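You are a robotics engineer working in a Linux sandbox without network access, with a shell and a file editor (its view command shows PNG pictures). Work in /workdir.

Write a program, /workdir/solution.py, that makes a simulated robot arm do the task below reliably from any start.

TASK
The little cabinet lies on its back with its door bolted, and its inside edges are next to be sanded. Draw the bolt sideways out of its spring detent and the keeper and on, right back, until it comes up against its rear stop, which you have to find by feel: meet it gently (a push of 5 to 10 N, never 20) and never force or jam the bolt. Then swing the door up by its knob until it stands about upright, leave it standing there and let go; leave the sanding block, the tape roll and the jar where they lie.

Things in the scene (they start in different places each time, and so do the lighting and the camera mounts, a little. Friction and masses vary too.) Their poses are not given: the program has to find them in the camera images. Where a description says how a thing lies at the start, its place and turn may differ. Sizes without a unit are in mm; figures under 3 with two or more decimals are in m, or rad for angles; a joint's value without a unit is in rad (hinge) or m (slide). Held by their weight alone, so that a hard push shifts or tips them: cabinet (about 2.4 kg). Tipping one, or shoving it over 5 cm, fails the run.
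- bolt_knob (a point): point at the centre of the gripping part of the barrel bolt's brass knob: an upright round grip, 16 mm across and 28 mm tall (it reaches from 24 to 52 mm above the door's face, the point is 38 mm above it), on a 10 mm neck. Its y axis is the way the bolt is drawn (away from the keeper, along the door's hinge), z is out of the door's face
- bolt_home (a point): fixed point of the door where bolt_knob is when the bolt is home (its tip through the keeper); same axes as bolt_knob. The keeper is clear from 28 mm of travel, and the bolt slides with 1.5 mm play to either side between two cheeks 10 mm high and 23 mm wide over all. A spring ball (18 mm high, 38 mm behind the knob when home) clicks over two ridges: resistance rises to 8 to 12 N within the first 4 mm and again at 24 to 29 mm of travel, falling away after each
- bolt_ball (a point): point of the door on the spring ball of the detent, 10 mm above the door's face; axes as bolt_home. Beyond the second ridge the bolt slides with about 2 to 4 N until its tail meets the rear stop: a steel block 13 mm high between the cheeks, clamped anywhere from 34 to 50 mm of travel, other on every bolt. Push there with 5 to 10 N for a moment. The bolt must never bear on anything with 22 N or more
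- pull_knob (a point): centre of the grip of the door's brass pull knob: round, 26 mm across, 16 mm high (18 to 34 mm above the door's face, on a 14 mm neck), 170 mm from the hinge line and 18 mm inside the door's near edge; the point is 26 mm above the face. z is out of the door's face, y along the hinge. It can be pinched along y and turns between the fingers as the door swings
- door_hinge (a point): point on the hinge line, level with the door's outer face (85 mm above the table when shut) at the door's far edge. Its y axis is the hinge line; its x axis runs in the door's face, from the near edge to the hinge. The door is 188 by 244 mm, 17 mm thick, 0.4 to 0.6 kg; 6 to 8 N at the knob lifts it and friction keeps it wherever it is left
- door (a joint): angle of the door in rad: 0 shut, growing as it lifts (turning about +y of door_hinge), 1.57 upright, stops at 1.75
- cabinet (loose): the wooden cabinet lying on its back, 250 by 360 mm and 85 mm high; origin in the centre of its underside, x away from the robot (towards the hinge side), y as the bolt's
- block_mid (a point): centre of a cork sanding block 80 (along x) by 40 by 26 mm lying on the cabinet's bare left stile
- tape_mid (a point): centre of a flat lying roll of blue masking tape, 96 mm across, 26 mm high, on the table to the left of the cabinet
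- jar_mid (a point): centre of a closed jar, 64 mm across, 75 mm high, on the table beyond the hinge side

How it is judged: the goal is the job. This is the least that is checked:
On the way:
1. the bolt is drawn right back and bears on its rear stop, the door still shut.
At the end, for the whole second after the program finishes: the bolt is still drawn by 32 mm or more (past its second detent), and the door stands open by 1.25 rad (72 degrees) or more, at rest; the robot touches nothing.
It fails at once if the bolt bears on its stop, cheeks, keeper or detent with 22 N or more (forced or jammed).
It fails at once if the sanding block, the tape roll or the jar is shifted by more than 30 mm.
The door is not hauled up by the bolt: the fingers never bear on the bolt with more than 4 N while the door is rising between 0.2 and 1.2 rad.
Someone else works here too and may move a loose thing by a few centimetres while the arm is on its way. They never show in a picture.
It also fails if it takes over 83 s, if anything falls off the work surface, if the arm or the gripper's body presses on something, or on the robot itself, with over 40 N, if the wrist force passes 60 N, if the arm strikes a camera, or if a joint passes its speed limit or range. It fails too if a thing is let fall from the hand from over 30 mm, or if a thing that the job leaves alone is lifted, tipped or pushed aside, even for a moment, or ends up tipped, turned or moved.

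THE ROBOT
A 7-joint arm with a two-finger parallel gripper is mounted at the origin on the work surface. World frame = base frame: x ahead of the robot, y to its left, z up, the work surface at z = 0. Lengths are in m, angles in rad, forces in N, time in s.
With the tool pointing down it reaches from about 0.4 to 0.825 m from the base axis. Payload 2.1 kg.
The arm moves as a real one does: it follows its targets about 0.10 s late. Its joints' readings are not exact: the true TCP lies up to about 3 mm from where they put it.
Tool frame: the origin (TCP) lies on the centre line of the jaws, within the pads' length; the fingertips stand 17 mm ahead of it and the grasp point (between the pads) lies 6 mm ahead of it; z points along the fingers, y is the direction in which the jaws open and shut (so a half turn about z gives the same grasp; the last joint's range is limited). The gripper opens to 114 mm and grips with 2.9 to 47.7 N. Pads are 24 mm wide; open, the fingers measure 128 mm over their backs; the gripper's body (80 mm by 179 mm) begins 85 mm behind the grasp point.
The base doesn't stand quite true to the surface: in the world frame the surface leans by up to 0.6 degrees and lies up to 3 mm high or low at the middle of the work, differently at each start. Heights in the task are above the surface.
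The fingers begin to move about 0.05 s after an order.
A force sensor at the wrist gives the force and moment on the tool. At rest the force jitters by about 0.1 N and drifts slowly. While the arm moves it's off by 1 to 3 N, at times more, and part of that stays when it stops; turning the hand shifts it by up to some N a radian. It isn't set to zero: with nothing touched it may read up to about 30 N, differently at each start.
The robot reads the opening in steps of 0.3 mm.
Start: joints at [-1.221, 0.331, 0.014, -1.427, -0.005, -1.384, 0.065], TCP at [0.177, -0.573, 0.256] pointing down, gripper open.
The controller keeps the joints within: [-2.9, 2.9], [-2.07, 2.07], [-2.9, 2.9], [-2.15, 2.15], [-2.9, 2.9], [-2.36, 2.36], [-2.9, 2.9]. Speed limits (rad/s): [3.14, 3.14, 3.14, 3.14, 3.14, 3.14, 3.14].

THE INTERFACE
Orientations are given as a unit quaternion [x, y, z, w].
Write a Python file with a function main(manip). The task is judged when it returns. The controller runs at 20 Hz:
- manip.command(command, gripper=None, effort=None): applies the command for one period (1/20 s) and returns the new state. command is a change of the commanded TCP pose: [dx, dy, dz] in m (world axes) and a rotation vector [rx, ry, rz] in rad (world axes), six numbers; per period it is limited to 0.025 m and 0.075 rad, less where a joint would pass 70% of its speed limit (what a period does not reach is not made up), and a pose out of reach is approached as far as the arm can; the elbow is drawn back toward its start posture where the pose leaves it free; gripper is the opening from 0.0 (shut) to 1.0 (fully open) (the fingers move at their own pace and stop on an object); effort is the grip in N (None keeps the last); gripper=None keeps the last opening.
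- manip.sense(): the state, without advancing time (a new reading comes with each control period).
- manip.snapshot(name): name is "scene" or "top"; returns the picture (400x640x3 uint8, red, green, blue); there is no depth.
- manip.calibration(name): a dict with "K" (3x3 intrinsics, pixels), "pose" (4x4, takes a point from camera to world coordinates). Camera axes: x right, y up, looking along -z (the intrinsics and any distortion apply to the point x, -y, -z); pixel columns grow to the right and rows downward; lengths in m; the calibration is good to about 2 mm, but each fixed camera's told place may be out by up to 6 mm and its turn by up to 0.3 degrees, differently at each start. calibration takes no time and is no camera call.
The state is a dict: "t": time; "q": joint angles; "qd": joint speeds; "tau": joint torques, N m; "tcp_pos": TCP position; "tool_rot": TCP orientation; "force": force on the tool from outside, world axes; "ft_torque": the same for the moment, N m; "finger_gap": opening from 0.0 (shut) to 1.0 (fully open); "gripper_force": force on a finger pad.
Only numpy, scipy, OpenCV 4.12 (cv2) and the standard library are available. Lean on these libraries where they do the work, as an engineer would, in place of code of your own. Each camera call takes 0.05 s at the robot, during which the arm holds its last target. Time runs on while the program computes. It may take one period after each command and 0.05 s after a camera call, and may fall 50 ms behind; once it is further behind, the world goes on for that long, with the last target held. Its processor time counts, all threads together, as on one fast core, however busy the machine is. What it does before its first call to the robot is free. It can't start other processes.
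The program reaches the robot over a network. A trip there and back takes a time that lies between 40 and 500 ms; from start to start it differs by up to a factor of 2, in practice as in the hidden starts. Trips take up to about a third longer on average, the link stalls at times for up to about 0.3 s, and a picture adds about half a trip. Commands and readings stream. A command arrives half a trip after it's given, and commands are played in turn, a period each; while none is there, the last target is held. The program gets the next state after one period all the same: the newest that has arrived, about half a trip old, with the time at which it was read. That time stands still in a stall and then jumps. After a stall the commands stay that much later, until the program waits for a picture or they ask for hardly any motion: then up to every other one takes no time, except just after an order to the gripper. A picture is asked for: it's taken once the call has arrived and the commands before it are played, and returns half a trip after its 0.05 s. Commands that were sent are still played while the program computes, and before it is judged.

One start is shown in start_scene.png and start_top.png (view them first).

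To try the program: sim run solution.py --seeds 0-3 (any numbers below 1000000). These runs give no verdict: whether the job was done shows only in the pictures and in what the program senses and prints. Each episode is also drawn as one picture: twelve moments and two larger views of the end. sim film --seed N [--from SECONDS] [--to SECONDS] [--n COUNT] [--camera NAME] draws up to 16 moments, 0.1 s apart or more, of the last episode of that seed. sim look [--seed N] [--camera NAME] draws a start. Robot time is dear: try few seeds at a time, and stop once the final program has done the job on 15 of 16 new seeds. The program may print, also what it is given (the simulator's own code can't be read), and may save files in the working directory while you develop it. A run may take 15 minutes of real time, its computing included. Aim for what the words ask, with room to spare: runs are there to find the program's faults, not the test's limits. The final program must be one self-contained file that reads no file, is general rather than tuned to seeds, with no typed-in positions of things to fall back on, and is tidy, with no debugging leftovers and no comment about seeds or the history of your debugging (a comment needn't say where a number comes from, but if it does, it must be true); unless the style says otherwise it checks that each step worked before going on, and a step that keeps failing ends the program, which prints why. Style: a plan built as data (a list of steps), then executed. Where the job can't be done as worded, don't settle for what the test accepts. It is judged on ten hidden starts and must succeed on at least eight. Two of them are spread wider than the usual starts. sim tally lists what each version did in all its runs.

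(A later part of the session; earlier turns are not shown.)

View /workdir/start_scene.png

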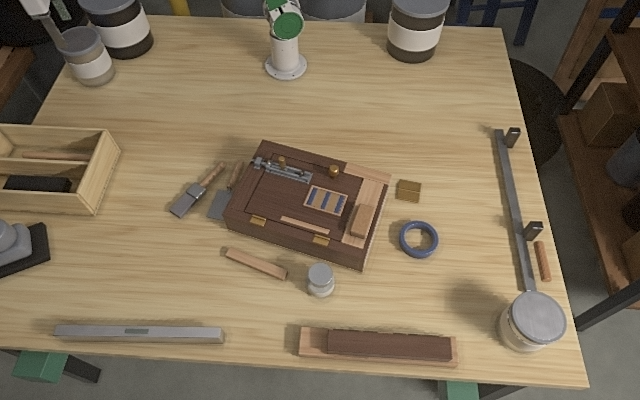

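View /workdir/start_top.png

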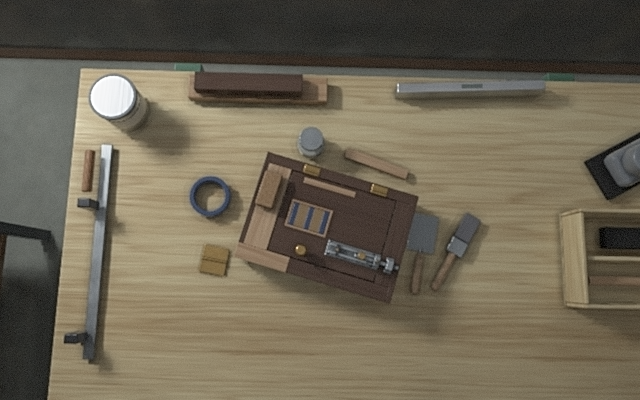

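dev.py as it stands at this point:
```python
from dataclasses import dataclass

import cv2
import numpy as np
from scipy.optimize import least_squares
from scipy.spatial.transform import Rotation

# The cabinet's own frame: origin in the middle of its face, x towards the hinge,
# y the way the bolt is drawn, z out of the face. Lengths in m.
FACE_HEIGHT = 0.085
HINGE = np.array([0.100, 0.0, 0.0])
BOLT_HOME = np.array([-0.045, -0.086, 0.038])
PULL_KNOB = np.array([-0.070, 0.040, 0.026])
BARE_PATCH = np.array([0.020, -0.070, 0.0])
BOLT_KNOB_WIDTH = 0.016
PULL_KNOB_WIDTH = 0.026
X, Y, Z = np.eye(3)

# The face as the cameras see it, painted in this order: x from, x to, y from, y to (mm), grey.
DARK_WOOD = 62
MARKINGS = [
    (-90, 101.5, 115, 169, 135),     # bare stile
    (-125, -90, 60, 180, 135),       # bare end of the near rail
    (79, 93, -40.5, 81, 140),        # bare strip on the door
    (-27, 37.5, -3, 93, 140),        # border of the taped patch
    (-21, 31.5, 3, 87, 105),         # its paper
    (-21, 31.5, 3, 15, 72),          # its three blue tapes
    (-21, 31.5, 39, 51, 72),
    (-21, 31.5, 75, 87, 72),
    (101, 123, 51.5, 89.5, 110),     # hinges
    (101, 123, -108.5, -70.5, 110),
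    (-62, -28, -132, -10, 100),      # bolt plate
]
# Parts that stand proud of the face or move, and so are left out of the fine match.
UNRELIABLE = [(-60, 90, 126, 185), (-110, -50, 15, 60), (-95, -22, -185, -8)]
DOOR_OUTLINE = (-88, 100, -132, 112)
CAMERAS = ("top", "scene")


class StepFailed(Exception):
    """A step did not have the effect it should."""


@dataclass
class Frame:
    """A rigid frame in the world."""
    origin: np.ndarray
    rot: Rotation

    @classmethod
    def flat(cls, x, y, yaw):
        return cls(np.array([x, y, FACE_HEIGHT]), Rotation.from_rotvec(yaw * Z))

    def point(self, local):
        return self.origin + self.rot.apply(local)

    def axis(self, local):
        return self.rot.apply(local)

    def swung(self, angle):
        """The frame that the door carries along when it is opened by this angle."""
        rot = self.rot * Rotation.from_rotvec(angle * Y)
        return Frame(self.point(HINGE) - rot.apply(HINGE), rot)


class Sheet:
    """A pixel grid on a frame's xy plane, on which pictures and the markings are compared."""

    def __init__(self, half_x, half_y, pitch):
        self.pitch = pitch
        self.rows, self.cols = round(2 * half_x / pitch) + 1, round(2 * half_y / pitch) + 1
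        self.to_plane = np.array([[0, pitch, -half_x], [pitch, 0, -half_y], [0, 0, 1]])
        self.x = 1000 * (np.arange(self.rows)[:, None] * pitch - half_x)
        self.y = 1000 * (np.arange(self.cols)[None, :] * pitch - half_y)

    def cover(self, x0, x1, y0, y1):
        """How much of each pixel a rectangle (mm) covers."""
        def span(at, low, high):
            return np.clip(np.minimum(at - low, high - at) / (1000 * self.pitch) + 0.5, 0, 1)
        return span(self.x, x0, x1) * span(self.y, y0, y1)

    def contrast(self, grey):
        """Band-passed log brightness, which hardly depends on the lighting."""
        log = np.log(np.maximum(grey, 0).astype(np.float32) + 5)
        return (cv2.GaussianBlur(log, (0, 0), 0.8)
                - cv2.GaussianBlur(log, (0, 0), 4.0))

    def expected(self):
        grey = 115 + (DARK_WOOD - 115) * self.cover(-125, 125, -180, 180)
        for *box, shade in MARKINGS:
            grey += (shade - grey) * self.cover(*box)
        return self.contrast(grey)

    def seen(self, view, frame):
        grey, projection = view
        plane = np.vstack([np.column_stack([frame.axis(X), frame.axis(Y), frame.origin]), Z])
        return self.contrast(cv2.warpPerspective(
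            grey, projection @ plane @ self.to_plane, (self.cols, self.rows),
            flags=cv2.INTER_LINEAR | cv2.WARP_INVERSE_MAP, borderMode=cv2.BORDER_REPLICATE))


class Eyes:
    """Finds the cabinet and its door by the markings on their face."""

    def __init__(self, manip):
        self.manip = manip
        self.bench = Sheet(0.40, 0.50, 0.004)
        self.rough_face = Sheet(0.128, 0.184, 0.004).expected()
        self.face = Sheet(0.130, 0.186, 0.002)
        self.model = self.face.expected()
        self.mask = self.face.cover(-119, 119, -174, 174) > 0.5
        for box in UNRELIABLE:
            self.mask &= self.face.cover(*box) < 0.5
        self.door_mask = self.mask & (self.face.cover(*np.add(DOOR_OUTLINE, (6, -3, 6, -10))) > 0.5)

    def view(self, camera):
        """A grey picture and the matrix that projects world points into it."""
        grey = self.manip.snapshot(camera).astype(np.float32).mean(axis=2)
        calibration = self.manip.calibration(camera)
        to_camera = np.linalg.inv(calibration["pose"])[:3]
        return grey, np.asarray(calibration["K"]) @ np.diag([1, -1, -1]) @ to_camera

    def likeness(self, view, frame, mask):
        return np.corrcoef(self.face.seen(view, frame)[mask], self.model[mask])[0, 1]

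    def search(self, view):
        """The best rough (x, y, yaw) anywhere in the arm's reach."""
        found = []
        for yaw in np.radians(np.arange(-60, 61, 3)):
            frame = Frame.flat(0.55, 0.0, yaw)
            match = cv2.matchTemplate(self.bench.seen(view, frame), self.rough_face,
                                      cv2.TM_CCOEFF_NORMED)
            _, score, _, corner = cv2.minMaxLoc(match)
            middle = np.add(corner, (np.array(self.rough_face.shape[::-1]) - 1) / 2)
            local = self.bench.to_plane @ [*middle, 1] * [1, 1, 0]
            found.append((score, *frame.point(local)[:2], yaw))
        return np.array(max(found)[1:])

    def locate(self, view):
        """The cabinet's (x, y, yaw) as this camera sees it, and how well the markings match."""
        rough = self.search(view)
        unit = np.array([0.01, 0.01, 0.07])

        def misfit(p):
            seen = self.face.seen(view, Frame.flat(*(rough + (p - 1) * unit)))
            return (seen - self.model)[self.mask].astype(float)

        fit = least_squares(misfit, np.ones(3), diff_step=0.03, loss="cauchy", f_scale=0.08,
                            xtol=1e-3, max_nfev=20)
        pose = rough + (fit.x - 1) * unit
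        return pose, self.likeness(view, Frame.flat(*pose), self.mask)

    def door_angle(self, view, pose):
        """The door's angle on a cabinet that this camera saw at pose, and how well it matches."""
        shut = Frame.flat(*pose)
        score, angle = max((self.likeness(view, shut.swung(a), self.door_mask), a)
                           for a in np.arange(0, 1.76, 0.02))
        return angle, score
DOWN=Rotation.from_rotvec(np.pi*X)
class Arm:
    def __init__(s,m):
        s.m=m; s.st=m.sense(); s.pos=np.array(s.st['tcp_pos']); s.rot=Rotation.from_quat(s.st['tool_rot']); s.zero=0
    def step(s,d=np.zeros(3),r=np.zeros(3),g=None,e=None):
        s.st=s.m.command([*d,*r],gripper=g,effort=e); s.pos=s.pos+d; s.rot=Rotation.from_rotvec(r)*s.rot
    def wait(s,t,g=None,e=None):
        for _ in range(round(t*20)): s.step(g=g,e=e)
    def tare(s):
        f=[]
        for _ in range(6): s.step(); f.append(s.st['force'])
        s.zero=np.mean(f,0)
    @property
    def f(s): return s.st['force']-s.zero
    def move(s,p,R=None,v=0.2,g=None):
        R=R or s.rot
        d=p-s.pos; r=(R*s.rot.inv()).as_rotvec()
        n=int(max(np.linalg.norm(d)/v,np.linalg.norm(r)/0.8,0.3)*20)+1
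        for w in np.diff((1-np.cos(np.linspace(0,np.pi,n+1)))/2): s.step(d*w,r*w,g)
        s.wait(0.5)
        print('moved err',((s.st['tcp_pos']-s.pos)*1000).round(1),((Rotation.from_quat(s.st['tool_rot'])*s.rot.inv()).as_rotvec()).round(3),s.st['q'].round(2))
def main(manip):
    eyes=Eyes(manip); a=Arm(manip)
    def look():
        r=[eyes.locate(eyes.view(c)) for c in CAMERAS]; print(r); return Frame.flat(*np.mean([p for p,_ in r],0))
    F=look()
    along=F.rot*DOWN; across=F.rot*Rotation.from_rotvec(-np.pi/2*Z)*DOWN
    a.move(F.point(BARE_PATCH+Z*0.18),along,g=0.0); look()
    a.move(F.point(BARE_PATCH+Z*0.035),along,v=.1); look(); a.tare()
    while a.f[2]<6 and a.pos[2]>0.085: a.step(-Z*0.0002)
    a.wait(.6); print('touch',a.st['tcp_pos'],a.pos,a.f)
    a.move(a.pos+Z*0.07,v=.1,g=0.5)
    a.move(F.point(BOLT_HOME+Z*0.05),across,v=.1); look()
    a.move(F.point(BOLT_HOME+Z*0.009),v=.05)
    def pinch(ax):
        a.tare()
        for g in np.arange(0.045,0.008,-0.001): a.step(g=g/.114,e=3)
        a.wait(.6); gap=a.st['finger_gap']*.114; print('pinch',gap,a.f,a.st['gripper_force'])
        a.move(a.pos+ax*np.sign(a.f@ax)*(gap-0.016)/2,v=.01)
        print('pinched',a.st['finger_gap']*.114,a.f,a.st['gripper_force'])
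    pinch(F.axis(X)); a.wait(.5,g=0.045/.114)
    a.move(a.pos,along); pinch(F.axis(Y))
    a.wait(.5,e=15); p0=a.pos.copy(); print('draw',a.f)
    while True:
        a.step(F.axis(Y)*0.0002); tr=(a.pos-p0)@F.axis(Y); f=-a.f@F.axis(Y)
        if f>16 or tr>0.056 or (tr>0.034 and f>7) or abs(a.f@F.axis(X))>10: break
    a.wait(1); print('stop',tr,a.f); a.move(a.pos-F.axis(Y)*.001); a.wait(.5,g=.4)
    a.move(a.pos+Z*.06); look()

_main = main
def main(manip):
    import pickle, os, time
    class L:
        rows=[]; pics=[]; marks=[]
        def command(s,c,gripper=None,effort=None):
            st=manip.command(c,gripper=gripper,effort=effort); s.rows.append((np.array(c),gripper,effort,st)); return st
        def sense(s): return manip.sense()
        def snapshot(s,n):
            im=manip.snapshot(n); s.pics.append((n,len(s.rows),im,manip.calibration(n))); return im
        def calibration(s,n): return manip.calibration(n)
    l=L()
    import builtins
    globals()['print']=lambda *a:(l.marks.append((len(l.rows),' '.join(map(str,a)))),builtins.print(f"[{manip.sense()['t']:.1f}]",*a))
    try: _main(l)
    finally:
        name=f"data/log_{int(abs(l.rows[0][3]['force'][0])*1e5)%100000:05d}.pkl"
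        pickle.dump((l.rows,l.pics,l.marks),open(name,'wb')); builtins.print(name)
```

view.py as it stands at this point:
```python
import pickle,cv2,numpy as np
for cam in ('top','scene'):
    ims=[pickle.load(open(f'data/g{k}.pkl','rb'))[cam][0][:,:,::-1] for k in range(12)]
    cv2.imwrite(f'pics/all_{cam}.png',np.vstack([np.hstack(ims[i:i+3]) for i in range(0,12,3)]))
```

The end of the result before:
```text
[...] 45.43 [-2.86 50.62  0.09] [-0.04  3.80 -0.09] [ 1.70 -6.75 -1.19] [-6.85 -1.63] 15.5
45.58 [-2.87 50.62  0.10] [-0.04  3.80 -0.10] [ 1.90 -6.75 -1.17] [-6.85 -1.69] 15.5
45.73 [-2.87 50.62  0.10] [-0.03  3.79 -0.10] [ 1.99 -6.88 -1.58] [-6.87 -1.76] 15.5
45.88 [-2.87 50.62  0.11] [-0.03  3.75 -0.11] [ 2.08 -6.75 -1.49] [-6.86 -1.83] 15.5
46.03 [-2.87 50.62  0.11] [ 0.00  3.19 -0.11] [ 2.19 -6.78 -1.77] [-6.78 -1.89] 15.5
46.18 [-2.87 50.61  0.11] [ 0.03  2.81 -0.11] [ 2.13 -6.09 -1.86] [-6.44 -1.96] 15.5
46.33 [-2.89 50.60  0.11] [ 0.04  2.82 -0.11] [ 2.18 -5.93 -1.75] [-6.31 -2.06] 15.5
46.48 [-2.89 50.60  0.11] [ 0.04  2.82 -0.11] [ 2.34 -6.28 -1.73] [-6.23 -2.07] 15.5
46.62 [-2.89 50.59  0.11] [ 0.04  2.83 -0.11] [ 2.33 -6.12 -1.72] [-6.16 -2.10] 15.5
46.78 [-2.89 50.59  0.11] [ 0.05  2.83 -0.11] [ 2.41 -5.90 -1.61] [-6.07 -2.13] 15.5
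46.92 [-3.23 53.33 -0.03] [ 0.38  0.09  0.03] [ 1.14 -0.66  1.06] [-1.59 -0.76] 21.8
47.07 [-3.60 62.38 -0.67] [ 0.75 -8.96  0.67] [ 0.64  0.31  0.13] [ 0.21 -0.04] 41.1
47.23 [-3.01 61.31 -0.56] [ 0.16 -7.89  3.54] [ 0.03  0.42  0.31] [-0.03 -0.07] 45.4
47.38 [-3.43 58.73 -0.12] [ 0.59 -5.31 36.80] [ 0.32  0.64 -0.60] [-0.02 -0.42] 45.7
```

```bash
cd /workdir; cat > kin.py <<'E'
import pickle,numpy as np
from scipy.spatial.transform import Rotation as R
rows,_,_=pickle.load(open('data/log_69979.pkl','rb'))
Q=np.array([r[3]['q'] for r in rows]);P=np.array([r[3]['tcp_pos'] for r in rows]);O=R.from_quat([r[3]['tool_rot'] for r in rows])
ax=np.array([[0,0,1],[0,1,0],[0,0,1],[0,-1,0],[0,0,1],[0,-1,0],[0,0,1.]])
def fr(Q):
    r=R.identity(len(Q)); o=[]
    for i in range(7): r=r*R.from_rotvec(Q[:,i:i+1]*ax[i]); o.append(r)
    return o
o=fr(Q); print((o[6].inv()*O).as_rotvec().std(0),(o[6].inv()*O).as_rotvec().mean(0))
A=np.stack([np.tile([0,0,1.],(len(Q),1))]+[o[i].apply([0,0,1]) for i in(1,3,5)],-1).reshape(-1,4)
L,res,_,_=np.linalg.lstsq(A,P.ravel(),rcond=None); print(L,np.sqrt(res/len(A)))
for z in (.12,.17,.26,.3):
    h=z+L[3]-L[0]; d2=L[1]**2+L[2]**2+2*L[1]*L[2]*np.cos(2.15); print(z,np.sqrt(d2-h*h),np.sqrt((L[1]+L[2])**2-h*h))
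E
python3 kin.py
```

```text
[2.59799719e-16 1.34360800e-16 1.59691786e+00] [ 3.12676050e-17 -7.64437861e-19  2.70544964e+00]
[3.48108313 0.44848565 0.43461016 3.57246595] [0.01606323]
0.12 0.3632694291871547 0.8574237630203034
0.17 0.3291297555355209 0.8435266606271601
0.26 0.23060244580947167 0.8101779552809658
0.3 0.15318897561782624 0.7916297704487719
```

```bash
cd /workdir; cat >> kin.py <<'E'
import itertools
for s in itertools.product([1,-1],repeat=4):
    ax=np.array([[0,0,1],[0,1,0],[0,0,1],[0,-1,0],[0,0,s[0]],[0,s[1],0],[0,0,s[2]]],float); ax[2]*=s[3]
    o=fr(Q); e=((o[6].inv()*O)*(o[6][0].inv()*O[0]).inv()).magnitude().max()
    if e<.02:
        A=np.concatenate([np.tile([[0],[0],[1.]],(len(Q),1,1))]+[o[i].apply([0,0,1])[...,None] for i in(1,3,5)]+[o[i].apply(v)[...,None] for i in (2,3,4) for v in([1,0,0],)]+[o[i].apply([0,1,0])[...,None] for i in (1,3,5)],-1).reshape(-1,10)
        L,res,_,_=np.linalg.lstsq(A,P.ravel(),rcond=1e-9); print(s,e,L.round(3),np.abs(A@L-P.ravel()).max())
E
python3 kin.py | tail -3
```

```text
0.26 0.23060244580947167 0.8101779552809658
0.3 0.15318897561782624 0.7916297704487719
(1, -1, 1, 1) 9.382680502303974e-16 [ 0.214  0.475  0.452  0.323  0.    -0.     0.     0.066 -0.067 -0.036] 1.6653345369377348e-15
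```

```bash
cd /workdir; cat > solution.py <<'E'
"""Draws the cabinet's bolt back to its rear stop, then swings the door upright by its knob.

The cameras find the cabinet to within a centimetre; touching the door and pinching the bolt's
knob remove the rest of the error. Whatever is held is driven along its one free direction while
the arm gives way in the others. PLAN, at the end of the file, lists the steps.
"""
from collections import Counter
from dataclasses import dataclass
from typing import Callable

import cv2
import numpy as np
from scipy.optimize import least_squares
from scipy.spatial.transform import Rotation

X, Y, Z = np.eye(3)

# The cabinet in its own frame: origin in the middle of its face, x towards the hinge,
# y the way the bolt is drawn, z out of the face. Lengths in m.
FACE_HEIGHT = 0.085
HINGE = np.array([0.100, 0.0, 0.0])
BOLT_HOME = np.array([-0.045, -0.086, 0.038])
PULL_KNOB = np.array([-0.070, 0.040, 0.026])
CLEAR_SPOT = np.array([0.010, -0.075, 0.0])
BOLT_KNOB_WIDTH = 0.016
PULL_KNOB_WIDTH = 0.026
PAST_DETENTS = 0.0315
FARTHEST_STOP = 0.050
UPRIGHT = np.pi / 2

# Its face as the cameras see it, painted in this order: x from, x to, y from, y to (mm), grey.
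BENCH_GREY = 115
MARKINGS = [
    (-125, 125, -180, 180, 62),      # dark wood
    (-90, 101.5, 115, 169, 135),     # bare stile
    (-125, -90, 60, 180, 135),       # bare end of the near rail
    (79, 93, -40.5, 81, 140),        # bare strip on the door
    (-27, 37.5, -3, 93, 140),        # border of the striped patch
    (-21, 31.5, 3, 87, 105),         # its inside
    (-21, 31.5, 3, 15, 72),          # its three blue stripes
    (-21, 31.5, 39, 51, 72),
    (-21, 31.5, 75, 87, 72),
    (101, 123, 51.5, 89.5, 110),     # hinges
    (101, 123, -108.5, -70.5, 110),
    (-62, -28, -132, -10, 100),      # bolt plate
]
FACE_AREA = (-119, 119, -174, 174)
DOOR_AREA = (-82, 97, -126, 102)
RAISED_AREAS = [(-60, 90, 126, 185), (-110, -50, 15, 60), (-95, -22, -185, -8)]  # block, knob, bolt
GOOD_MATCH = 0.5

# The robot.
PERIOD = 0.05
FULL_OPENING = 0.114
FINGERTIP = 0.017                    # ahead of the TCP
GRASP_POINT = 0.006
WRIST = 0.32                         # behind the TCP
NEAREST_WRIST = 0.405                # from the base axis, with the elbow folded
GIVE = np.array([0.15, 0.4, 0.08]) / 1000    # m per N of unwanted force, in the cabinet's axes
ALONG, ACROSS = 0.0, -np.pi / 2      # turns of the hand: jaws along the bolt, or across it

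# How the job is done. Forces in N.
OPENING = 0.058
HOVER = 0.075                        # fingertips above the face, clear of both knobs
LIGHT_GRIP, BOLT_GRIP, DOOR_GRIP = 3.0, 9.0, 25.0
HOLD_DOWN = 6.0                      # on the bolt while it is drawn, so that the cabinet stays put
DETENT_PUSH, STOP_PUSH, TOO_HARD = 15.0, 8.7, 17.0
BUMP = 8.0
DRAW_SPEED = 0.006                   # m/s
SWING_SPEED = 0.2                    # rad/s
TRIES = 3
DEADLINE = 79.0


class StepFailed(Exception):
    """A step did not have the effect it should."""


def require(condition, complaint):
    if not condition:
        raise StepFailed(complaint)


def periods(seconds):
    return range(round(seconds / PERIOD))


def eased(seconds):
    """Fractions of the way, one per period, of a move that starts and ends gently."""
    return (1 - np.cos(np.linspace(0, np.pi, int(seconds / PERIOD) + 2)[1:])) / 2


@dataclass
class Frame:
    """A rigid frame in the world."""
    origin: np.ndarray
    rot: Rotation

    @classmethod
    def flat(cls, x, y, yaw):
        return cls(np.array([x, y, FACE_HEIGHT]), Rotation.from_rotvec(yaw * Z))

    def point(self, local):
        return self.origin + self.rot.apply(local)

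    def local(self, point):
        return self.rot.inv().apply(point - self.origin)

    def axis(self, local):
        return self.rot.apply(local)

    def swung(self, angle):
        """The frame that the door carries along when it is opened by this angle."""
        rot = self.rot * Rotation.from_rotvec(angle * Y)
        return Frame(self.point(HINGE) - rot.apply(HINGE), rot)


# ---------------------------------------------------------------------------------------- seeing

class View:
    """One picture, with the matrix that projects world points into it."""

    def __init__(self, manip, camera):
        self.colour = manip.snapshot(camera).astype(np.float32)
        self.grey = self.colour.mean(axis=2)
        calibration = manip.calibration(camera)
        to_camera = np.linalg.inv(calibration["pose"])[:3]
        self.projection = np.asarray(calibration["K"]) @ np.diag([1, -1, -1]) @ to_camera

    def colour_at(self, points):
        pixels = cv2.perspectiveTransform(points, self.projection).astype(np.float32)
        return cv2.remap(self.colour, pixels, None, cv2.INTER_LINEAR)


class Sheet:
    """A pixel grid on a frame's xy plane, on which pictures and the markings are compared."""

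    def __init__(self, half_x, half_y, pitch):
        self.pitch = pitch
        self.rows, self.cols = round(2 * half_x / pitch) + 1, round(2 * half_y / pitch) + 1
        self.to_plane = np.array([[0, pitch, -half_x], [pitch, 0, -half_y], [0, 0, 1]])
        self.x = 1000 * (np.arange(self.rows)[:, None] * pitch - half_x)
        self.y = 1000 * (np.arange(self.cols)[None, :] * pitch - half_y)

    def cover(self, x0, x1, y0, y1):
        """How much of each pixel a rectangle (mm) covers."""
        def span(at, low, high):
            return np.clip(np.minimum(at - low, high - at) / (1000 * self.pitch) + 0.5, 0, 1)
        return span(self.x, x0, x1) * span(self.y, y0, y1)

    @staticmethod
    def contrast(grey):
        """Band-passed log brightness, which hardly depends on the lighting."""
        log = np.log(grey.astype(np.float32) + 5)
        return cv2.GaussianBlur(log, (0, 0), 0.8) - cv2.GaussianBlur(log, (0, 0), 4.0)

    def expected(self):
        grey = np.full((self.rows, self.cols), float(BENCH_GREY))
        for *box, shade in MARKINGS:
            grey += (shade - grey) * self.cover(*box)
        return self.contrast(grey)

    def seen(self, view, frame):
        plane = np.vstack([np.column_stack([frame.axis(X), frame.axis(Y), frame.origin]), Z])
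        return self.contrast(cv2.warpPerspective(
            view.grey, view.projection @ plane @ self.to_plane, (self.cols, self.rows),
            flags=cv2.INTER_LINEAR | cv2.WARP_INVERSE_MAP, borderMode=cv2.BORDER_REPLICATE))


class Eyes:
    """Measures the cabinet, its bolt and its door. A pose is (x, y, yaw) as one camera sees it."""

    def __init__(self):
        self.bench = Sheet(0.40, 0.50, 0.004)
        self.rough_model = Sheet(0.128, 0.184, 0.004).expected()
        self.face = Sheet(0.130, 0.186, 0.002)
        self.model = self.face.expected()
        flat = sum(self.face.cover(*box) for box in RAISED_AREAS) < 0.5
        self.face_mask = flat & (self.face.cover(*FACE_AREA) > 0.5)
        self.door_mask = flat & (self.face.cover(*DOOR_AREA) > 0.5)

    def match(self, view, frame, mask):
        return np.corrcoef(self.face.seen(view, frame)[mask], self.model[mask])[0, 1]

    def search(self, view):
        """The best rough pose anywhere in front of the robot."""
        middle = (np.array(self.rough_model.shape[::-1]) - 1) / 2
        found = []
        for yaw in np.radians(np.arange(-60, 61, 3)):
            frame = Frame.flat(0.55, 0.0, yaw)
            scores = cv2.matchTemplate(self.bench.seen(view, frame), self.rough_model,
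                                       cv2.TM_CCOEFF_NORMED)
            _, score, _, corner = cv2.minMaxLoc(scores)
            x, y, _ = self.bench.to_plane @ [*(corner + middle), 1]
            found.append((score, *frame.point([x, y, 0])[:2], yaw))
        return np.array(max(found)[1:])

    def cabinet_pose(self, view):
        """The pose of the cabinet with its door shut."""
        rough = self.search(view)
        unit = np.array([0.01, 0.01, 0.07])

        def misfit(p):
            seen = self.face.seen(view, Frame.flat(*(rough + (p - 1) * unit)))
            return (seen - self.model)[self.face_mask].astype(float)

        fit = least_squares(misfit, np.ones(3), diff_step=0.03, loss="cauchy", f_scale=0.08,
                            xtol=1e-3, max_nfev=20)
        pose = rough + (fit.x - 1) * unit
        require(self.match(view, Frame.flat(*pose), self.face_mask) > GOOD_MATCH,
                "the cabinet is not to be seen")
        return pose

    @staticmethod
    def bolt_travel(view, pose):
        """How far along its track the bolt's brass knob stands."""
        travel = np.arange(-0.020, 0.070, 0.0005)
        heights = np.linspace(-0.004, 0.012, 9)
        track = BOLT_HOME + travel[None, :, None] * Y + heights[:, None, None] * Z
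        colour = view.colour_at(Frame.flat(*pose).point(track.reshape(-1, 3)).reshape(track.shape))
        yellow = ((colour[..., 1] - colour[..., 2]) / (colour.sum(axis=2) + 1)).mean(axis=0)
        yellow -= np.median(yellow)
        require(yellow.max() > 0.04, "the bolt's knob is not to be seen")
        return np.median(travel[yellow > yellow.max() / 2])

    def door_angle(self, view, pose):
        shut = Frame.flat(*pose)
        score, angle = max((self.match(view, shut.swung(angle), self.door_mask), angle)
                           for angle in np.arange(0, 1.76, 0.015))
        require(score > GOOD_MATCH, "the door is not to be seen")
        return angle


# ---------------------------------------------------------------------------------------- moving

class Arm:
    """Keeps track of the commanded TCP pose and of the force sensor's zero."""

    def __init__(self, manip):
        self.manip = manip
        self.state = manip.sense()
        self.fresh = True
        self.zero = np.array(self.state["force"])
        self.target, self.rot = self.pos, Rotation.from_quat(self.state["tool_rot"])

    @property
    def pos(self):
        return np.array(self.state["tcp_pos"])

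    @property
    def force(self):
        return self.state["force"] - self.zero

    @property
    def gap(self):
        return self.state["finger_gap"] * FULL_OPENING

    def command(self, target=None, rot=None, opening=None, grip=None):
        """Spends one period heading for this pose."""
        target = self.target if target is None else target
        rot = self.rot if rot is None else rot
        change = [*(target - self.target), *(rot * self.rot.inv()).as_rotvec()]
        gripper = None if opening is None else opening / FULL_OPENING
        state = self.manip.command(change, gripper=gripper, effort=grip)
        self.fresh = state["t"] > self.state["t"]
        self.state, self.target, self.rot = state, target, rot

    def wait(self, seconds, opening=None, grip=None):
        for _ in periods(seconds):
            self.command(opening=opening, grip=grip)

    def tare(self):
        readings = []
        while len(readings) < 5:
            self.command()
            if self.fresh:
                readings.append(self.state["force"])
        self.zero = np.mean(readings, axis=0)

    def settle(self):
        """Waits for the arm to stand still and takes that pose as the commanded one."""
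        self.wait(0.5)
        trail = []
        for _ in periods(3.0):
            self.command()
            if self.fresh:
                trail.append(self.pos)
            if len(trail) >= 12 and np.ptp(trail[-12:], axis=0).max() < 0.0002:
                break
        self.target, self.rot = self.pos, Rotation.from_quat(self.state["tool_rot"])

    def move(self, goal, rot=None, speed=0.2, opening=None, bump=np.inf):
        """Moves in a straight line; fails if the force passes bump on the way."""
        start, start_rot = self.target, self.rot
        turn = ((start_rot if rot is None else rot) * start_rot.inv()).as_rotvec()
        seconds = max(np.linalg.norm(goal - start) / speed, np.linalg.norm(turn) / 0.85, 0.3)
        for part in [*eased(seconds), *(1.0 for _ in periods(0.4))]:
            self.command(start + part * (goal - start),
                         Rotation.from_rotvec(part * turn) * start_rot, opening)
            require(np.linalg.norm(self.force) < bump, "the hand bumped into something")

    def yielded(self, frame, axes, push=0.0):
        """The next target, given way along these axes of the frame until the hand exerts push.

        The servos integrate their error, so in contact the force rests only when the target lies
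        where the hand is: it is drawn there, and beyond in proportion to the unwanted force.
        """
        unwanted = frame.rot.inv().apply(self.force) + push
        shift = frame.local(self.pos) - frame.local(self.target) + GIVE * unwanted
        return self.target + frame.axis(np.clip(0.35 * shift, -0.002, 0.002) * axes)


# ----------------------------------------------------------------------------------------- steps

class Job:
    """What is known about the cabinet, and the steps that work on it."""

    def __init__(self, manip):
        self.manip = manip
        self.eyes = Eyes()
        self.arm = Arm(manip)
        self.pose = None               # of the cabinet, as the scene camera last saw it
        self.shift = np.zeros(3)       # from there to where the arm finds it
        self.twist = 0.0
        self.travel = 0.0              # of the bolt
        self.angle = 0.0               # of the door
        self.holding = False

    @property
    def cabinet(self):
        frame = Frame.flat(*(self.pose + [0, 0, self.twist]))
        return Frame(frame.origin + self.shift, frame.rot)

    def place(self, name):
        """Where the TCP goes to work on a named part of the cabinet."""
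        return {
            "face": self.cabinet.point(CLEAR_SPOT) + (FINGERTIP + 0.013) * Z,
            "bolt": self.cabinet.point(BOLT_HOME + self.travel * Y) + (GRASP_POINT + 0.002) * Z,
            "knob": self.cabinet.swung(self.angle).point(PULL_KNOB) + (GRASP_POINT - 0.002) * Z,
        }[name]

    def hand(self, turn):
        """Fingers down, the wrist leant outward only if the cabinet lies too near the base."""
        nearest = min(np.hypot(*self.cabinet.point(part)[:2])
                      for part in (BOLT_HOME, BOLT_HOME + FARTHEST_STOP * Y, PULL_KNOB))
        lean = np.clip((NEAREST_WRIST - nearest) / WRIST, 0, 0.25)
        return self.cabinet.rot * Rotation.from_euler("YZX", [lean, turn, np.pi])

    def hover_height(self):
        knob_rise = self.cabinet.swung(self.angle).point(PULL_KNOB) - self.cabinet.point(PULL_KNOB)
        return self.cabinet.origin[2] + HOVER + FINGERTIP + knob_rise[2]

    def look(self):
        """Updates the cabinet's pose, which is measured while the door is shut."""
        view = View(self.manip, "scene")
        if self.angle == 0:
            self.pose = self.eyes.cabinet_pose(view)
        return view

    def bolt_in_hand(self):
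        """The bolt's travel while its knob is held."""
        return (self.cabinet.local(self.arm.pos) - BOLT_HOME)[1]

    def find_cabinet(self):
        top = self.eyes.cabinet_pose(View(self.manip, "top"))
        self.look()
        half = (top - self.pose) / 2
        require(np.all(np.abs(half) < [0.015, 0.015, 0.02]), "the two cameras disagree")
        self.shift, self.twist = np.array([*half[:2], 0]), half[2]

    def approach(self):
        """Crosses the bench high up, at no less than the height it starts from."""
        goal = self.place("face")
        goal[2] = max(self.arm.target[2], goal[2] + 0.15)
        self.arm.move(goal, self.hand(ACROSS), speed=0.25, opening=0.0)

    def reach(self, name, turn, opening):
        """Comes down on a part from above, making sure that the cabinet has not been moved."""
        arm = self.arm
        self.look()
        goal = self.place(name)
        arm.move([*goal[:2], self.hover_height()] + np.zeros(3), self.hand(turn), 0.12, opening)
        self.look()
        require(np.linalg.norm(self.place(name) - goal) < 0.004, "the cabinet has been moved")
        require(np.linalg.norm(arm.pos - arm.target) < 0.015, "the hand did not get there")
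        arm.tare()
        arm.move(goal, speed=0.045, bump=BUMP)
        self.look()
        require(np.linalg.norm(self.place(name) - goal) < 0.004, "the cabinet has been moved")

    def touch_face(self):
        """Finds the height of the door's face with the shut fingertips."""
        arm = self.arm
        arm.settle()
        arm.tare()
        while arm.force[2] < 2.5:
            height = arm.pos[2] - FINGERTIP - self.cabinet.origin[2]
            require(height > -0.012, "the door's face is not where it should be")
            arm.command(arm.target - arm.fresh * 0.006 * PERIOD * Z)
        height = arm.pos[2] - FINGERTIP - self.cabinet.origin[2]
        require(height < 0.010, "something is in the way above the door")
        self.shift[2] += height
        self.rise()

    def pinch(self, name, axis, width):
        """Closes lightly on a knob, letting it centre the hand along this axis of the cabinet."""
        arm, cabinet = self.arm, self.cabinet
        arm.tare()
        self.holding = True
        touched = False
        for opening in np.arange(width + 0.026, width - 0.008, -0.0013):
            touched |= abs(arm.force @ cabinet.axis(axis)) > 1.0
            arm.command(arm.yielded(cabinet, axis * touched), opening=opening, grip=LIGHT_GRIP)
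        for _ in periods(0.7):
            arm.command(arm.yielded(cabinet, axis))
        require(-0.002 < arm.gap - width < 0.005, f"the fingers did not close on the {name}")

    def feel_bolt(self, axis):
        """Pinches the bolt's knob and corrects the cabinet's place by where that is."""
        self.pinch("bolt's knob", axis, BOLT_KNOB_WIDTH)
        self.look()
        direction = self.cabinet.axis(axis)
        self.shift += direction * (direction @ (self.arm.pos - self.place("bolt")))

    def turn_hand(self):
        """Turns the open jaws about the bolt's knob until they lie along the bolt."""
        self.let_go()
        self.arm.move(self.place("bolt"), self.hand(ALONG), bump=1.5 * BUMP)

    def push_bolt(self, push):
        """One period of drawing the bolt with at most this force. Returns the resistance."""
        arm, cabinet = self.arm, self.cabinet
        force = cabinet.rot.inv().apply(arm.force)
        require(np.hypot(*force[:2]) < TOO_HARD, "the bolt resists too hard")
        speed = np.clip(0.0025 * (push + force[1]), -3 * DRAW_SPEED, DRAW_SPEED) * arm.fresh
        arm.command(arm.yielded(cabinet, X + Z, -HOLD_DOWN * Z) + cabinet.axis(speed * PERIOD * Y),
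                    grip=BOLT_GRIP)
        return -force[1]

    def draw_bolt(self):
        """Draws the bolt over both ridges; the camera tells its travel from a sliding cabinet."""
        for _ in periods(20.0):
            if self.bolt_in_hand() > PAST_DETENTS:
                self.look()
                if self.bolt_in_hand() > PAST_DETENTS:
                    return
            self.push_bolt(DETENT_PUSH)
        raise StepFailed("the bolt does not get over its detents")

    def meet_stop(self):
        """Draws on until the bolt has stood firm against a gentle push for a moment."""
        firm = []
        for _ in periods(10.0):
            resistance = self.push_bolt(STOP_PUSH)
            require(self.bolt_in_hand() < FARTHEST_STOP + 0.012, "no rear stop was felt")
            if self.arm.fresh:
                firm = [*firm, resistance] if resistance > STOP_PUSH - 2.0 else []
            if len(firm) * PERIOD >= 1.2:
                print(f"rear stop met with {np.median(firm):.1f} N")
                return
        raise StepFailed("the bolt does not bear on its rear stop")

    def release_bolt(self):
        self.unload(1.2 * Y)
        self.let_go()
        self.rise()

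    def check_bolt(self):
        view = self.look()
        self.travel = self.eyes.bolt_travel(view, self.pose)
        print(f"bolt seen drawn by {1000 * self.travel:.1f} mm")
        require(self.travel > PAST_DETENTS, "the bolt is not past its second detent")

    def swing_door(self):
        """Leads the knob round the hinge, giving way along the door and along the hinge."""
        arm, cabinet = self.arm, self.cabinet
        arm.wait(0.3, grip=DOOR_GRIP)

        def bearing(point):
            x, _, z = cabinet.local(point) - HINGE
            return np.arctan2(z, -x), np.hypot(x, z)

        # The knob sits this far from the TCP, and this far round from the door's face.
        below = (self.place("knob") - cabinet.swung(self.angle).point(PULL_KNOB))[2] * Z
        ahead, radius = bearing(cabinet.point(PULL_KNOB))
        first, give, side = self.angle, 0.0, cabinet.local(arm.target)[1]
        seconds = max((UPRIGHT - first) / SWING_SPEED, 1.0)
        for part in [*eased(seconds), *(1.0 for _ in periods(0.5))]:
            round_now, radius_now = bearing(arm.pos - below)
            self.angle = round_now - ahead
            outward = cabinet.axis([-np.cos(round_now), 0, np.sin(round_now)])
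            require(np.linalg.norm(arm.force) < TOO_HARD, "the door resists too hard")
            require(arm.gap > PULL_KNOB_WIDTH - 0.004, "the knob slipped from the fingers")
            give += 0.35 * (radius_now - radius - give + GIVE[2] * (arm.force @ outward))
            give = np.clip(give, -0.008, 0.008)
            side = cabinet.local(arm.yielded(cabinet, Y))[1]
            aim = ahead + first + part * (UPRIGHT - first)
            knob = HINGE + (radius + give) * np.array([-np.cos(aim), 0, np.sin(aim)]) + side * Y
            arm.command(cabinet.point(knob) + below)

    def release_door(self):
        self.unload()
        self.let_go()
        self.rise()

    def check_door(self):
        self.angle = self.eyes.door_angle(View(self.manip, "scene"), self.pose)
        print(f"door seen standing at {np.degrees(self.angle):.0f} degrees")
        require(self.angle > UPRIGHT - 0.2, "the door does not stand upright")

    def unload(self, push=0.0):
        """Takes the strain out of the arm, which would otherwise jump when the fingers open."""
        for _ in periods(1.5):
            self.arm.command(self.arm.yielded(self.cabinet, X + Y + Z, push))

    def let_go(self):
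        for _ in periods(2.0):
            self.arm.command(opening=OPENING, grip=DOOR_GRIP)
            if self.arm.gap > OPENING - 0.008:
                self.holding = False
                return
        raise StepFailed("the fingers do not open")

    def rise(self):
        x, y, z = self.arm.target
        self.arm.move(np.array([x, y, max(z, self.hover_height())]), speed=0.1)

    def back_off(self):
        """Gets clear of the cabinet after a failed step."""
        if self.holding:
            self.unload()
            self.let_go()
        if self.pose is not None:
            self.rise()


@dataclass
class Step:
    name: str
    action: Callable
    arguments: tuple = ()
    retry_from: str = ""               # the step to go back to after a failure; itself if empty


PLAN = [
    Step("find the cabinet", Job.find_cabinet),
    Step("approach", Job.approach),
    Step("reach the door's face", Job.reach, ("face", ACROSS, 0.0)),
    Step("touch the door's face", Job.touch_face, (), "reach the door's face"),
    Step("reach the bolt", Job.reach, ("bolt", ACROSS, OPENING)),
    Step("pinch the bolt across", Job.feel_bolt, (X,), "reach the bolt"),
    Step("turn the hand", Job.turn_hand, (), "reach the bolt"),
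    Step("pinch the bolt along", Job.feel_bolt, (Y,), "reach the bolt"),
    Step("draw the bolt", Job.draw_bolt, (), "reach the bolt"),
    Step("meet the rear stop", Job.meet_stop, (), "reach the bolt"),
    Step("release the bolt", Job.release_bolt),
    Step("check the bolt", Job.check_bolt, (), "reach the bolt"),
    Step("reach the knob", Job.reach, ("knob", ALONG, OPENING)),
    Step("pinch the knob", Job.pinch, ("door's knob", Y, PULL_KNOB_WIDTH), "reach the knob"),
    Step("swing the door", Job.swing_door, (), "reach the knob"),
    Step("release the door", Job.release_door),
    Step("check the door", Job.check_door, (), "reach the knob"),
]


def execute(plan, job):
    names = [step.name for step in plan]
    failures = Counter()
    index = 0
    while index < len(plan):
        step = plan[index]
        try:
            step.action(job, *step.arguments)
            print(step.name, job.shift.round(4), job.pose.round(4))
            index += 1
        except StepFailed as failure:
            print(f"'{step.name}' failed: {failure}")
            failures[step.name] += 1
            job.back_off()
            require(failures[step.name] < TRIES, f"'{step.name}' keeps failing: {failure}")
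            require(job.arm.state["t"] < DEADLINE, f"no time to try '{step.name}' again")
            index = names.index(step.retry_from or step.name)


def main(manip):
    cv2.setNumThreads(1)
    try:
        execute(PLAN, Job(manip))
        print("done: the bolt is drawn and the door stands open")
    except StepFailed as failure:
        print(f"stopped: {failure}")
E
cat > tv2.py <<'E'
from solution import *
import pickle
class M:
    def __init__(s,im,cal): s.im,s.cal=im,cal
    def snapshot(s,n): return s.im
    def calibration(s,n): return s.cal
if __name__=='__main__':
  e=Eyes()
  for k in range(12):
    d=pickle.load(open(f'data/g{k}.pkl','rb')); o=[]
    for c in ('scene','top'):
        v=View(M(d[c][0],d[c+'_cal']),c); p=e.cabinet_pose(v); o.append(round(e.bolt_travel(v,p)*1e3,1))
    print(o)
  for c,_,im,cal in pickle.load(open('data/log_69979.pkl','rb'))[1][-1:]:
    v=View(M(im,cal),c); p=e.cabinet_pose(v); print(e.bolt_travel(v,p))
E
python3 tv2.py && cat solution.py logwrap.py > dev.py && sim run dev.py --seeds 3
```

```text
[np.float64(-3.5), np.float64(-2.2)]
[np.float64(-1.2), np.float64(-1.5)]
[np.float64(-2.2), np.float64(-2.5)]
[np.float64(-1.2), np.float64(-2.5)]
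[np.float64(-6.2), np.float64(-2.5)]
[np.float64(-1.2), np.float64(-2.5)]
[np.float64(-3.7), np.float64(-3.0)]
[np.float64(-3.5), np.float64(-2.2)]
[np.float64(-1.2), np.float64(-2.7)]
[np.float64(-1.7), np.float64(-2.2)]
[np.float64(-3.0), np.float64(-2.2)]
[np.float64(-2.7), np.float64(-2.7)]
0.04350000000000005
seed 3: ran (57.76 s, 1.07 s of it while the program computed)
  peaks (forces smoothed over 0.04 s; joint_speed as a share of its limit): {'wrist_N': 11.49, 'joint_speed': 0.41}
  printed:
    [0.4] find the cabinet [-0.0007 -0.002   0.    ] [ 0.5641 -0.0083  0.0517]
    [3.4] approach [-0.0007 -0.002   0.    ] [ 0.5641 -0.0083  0.0517]
    [7.3] reach the door's face [-0.0007 -0.002   0.    ] [ 0.5642 -0.0084  0.0524]
    [13.7] touch the door's face [-0.0007 -0.002  -0.0025] [ 0.5642 -0.0084  0.0524]
    [17.1] reach the bolt [-0.0007 -0.002  -0.0025] [ 0.564  -0.0084  0.0511]
    [19.6] pinch the bolt across [-0.0013 -0.0021 -0.0025] [ 0.5641 -0.0084  0.0522]
    [22.3] turn the hand [-0.0013 -0.0021 -0.0025] [ 0.5641 -0.0084  0.0522]
    [24.9] pinch the bolt along [-0.0013 -0.0016 -0.0025] [ 0.564  -0.0083  0.0512]
    [30.8] draw the bolt [-0.0013 -0.0016 -0.0025] [ 0.5639 -0.0084  0.0499]
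    [35.1] rear stop met with 8.4 N
    [35.1] meet the rear stop [-0.0013 -0.0016 -0.0025] [ 0.5639 -0.0084  0.0499]
    [38.0] release the bolt [-0.0013 -0.0016 -0.0025] [ 0.5639 -0.0084  0.0499]
    [38.3] bolt seen drawn by 42.8 mm
    [38.3] check the bolt [-0.0013 -0.0016 -0.0025] [ 0.564  -0.0083  0.0507]
    [42.2] reach the knob [-0.0013 -0.0016 -0.0025] [ 0.564  -0.0084  0.0509]
    [44.5] pinch the knob [-0.0013 -0.0016 -0.0025] [ 0.564  -0.0084  0.0509]
    [53.2] swing the door [-0.0013 -0.0016 -0.0025] [ 0.564  -0.0084  0.0509]
    [56.1] release the door [-0.0013 -0.0016 -0.0025] [ 0.564  -0.0084  0.0509]
    [56.4] door seen standing at 90 degrees
    [56.4] check the door [-0.0013 -0.0016 -0.0025] [ 0.564  -0.0084  0.0509]
    [56.4] done: the bolt is drawn and the door stands open
    data/log_69979.pkl
seed 3 drawn, picture: /workdir/pics/film_14_3.png
1 run
```

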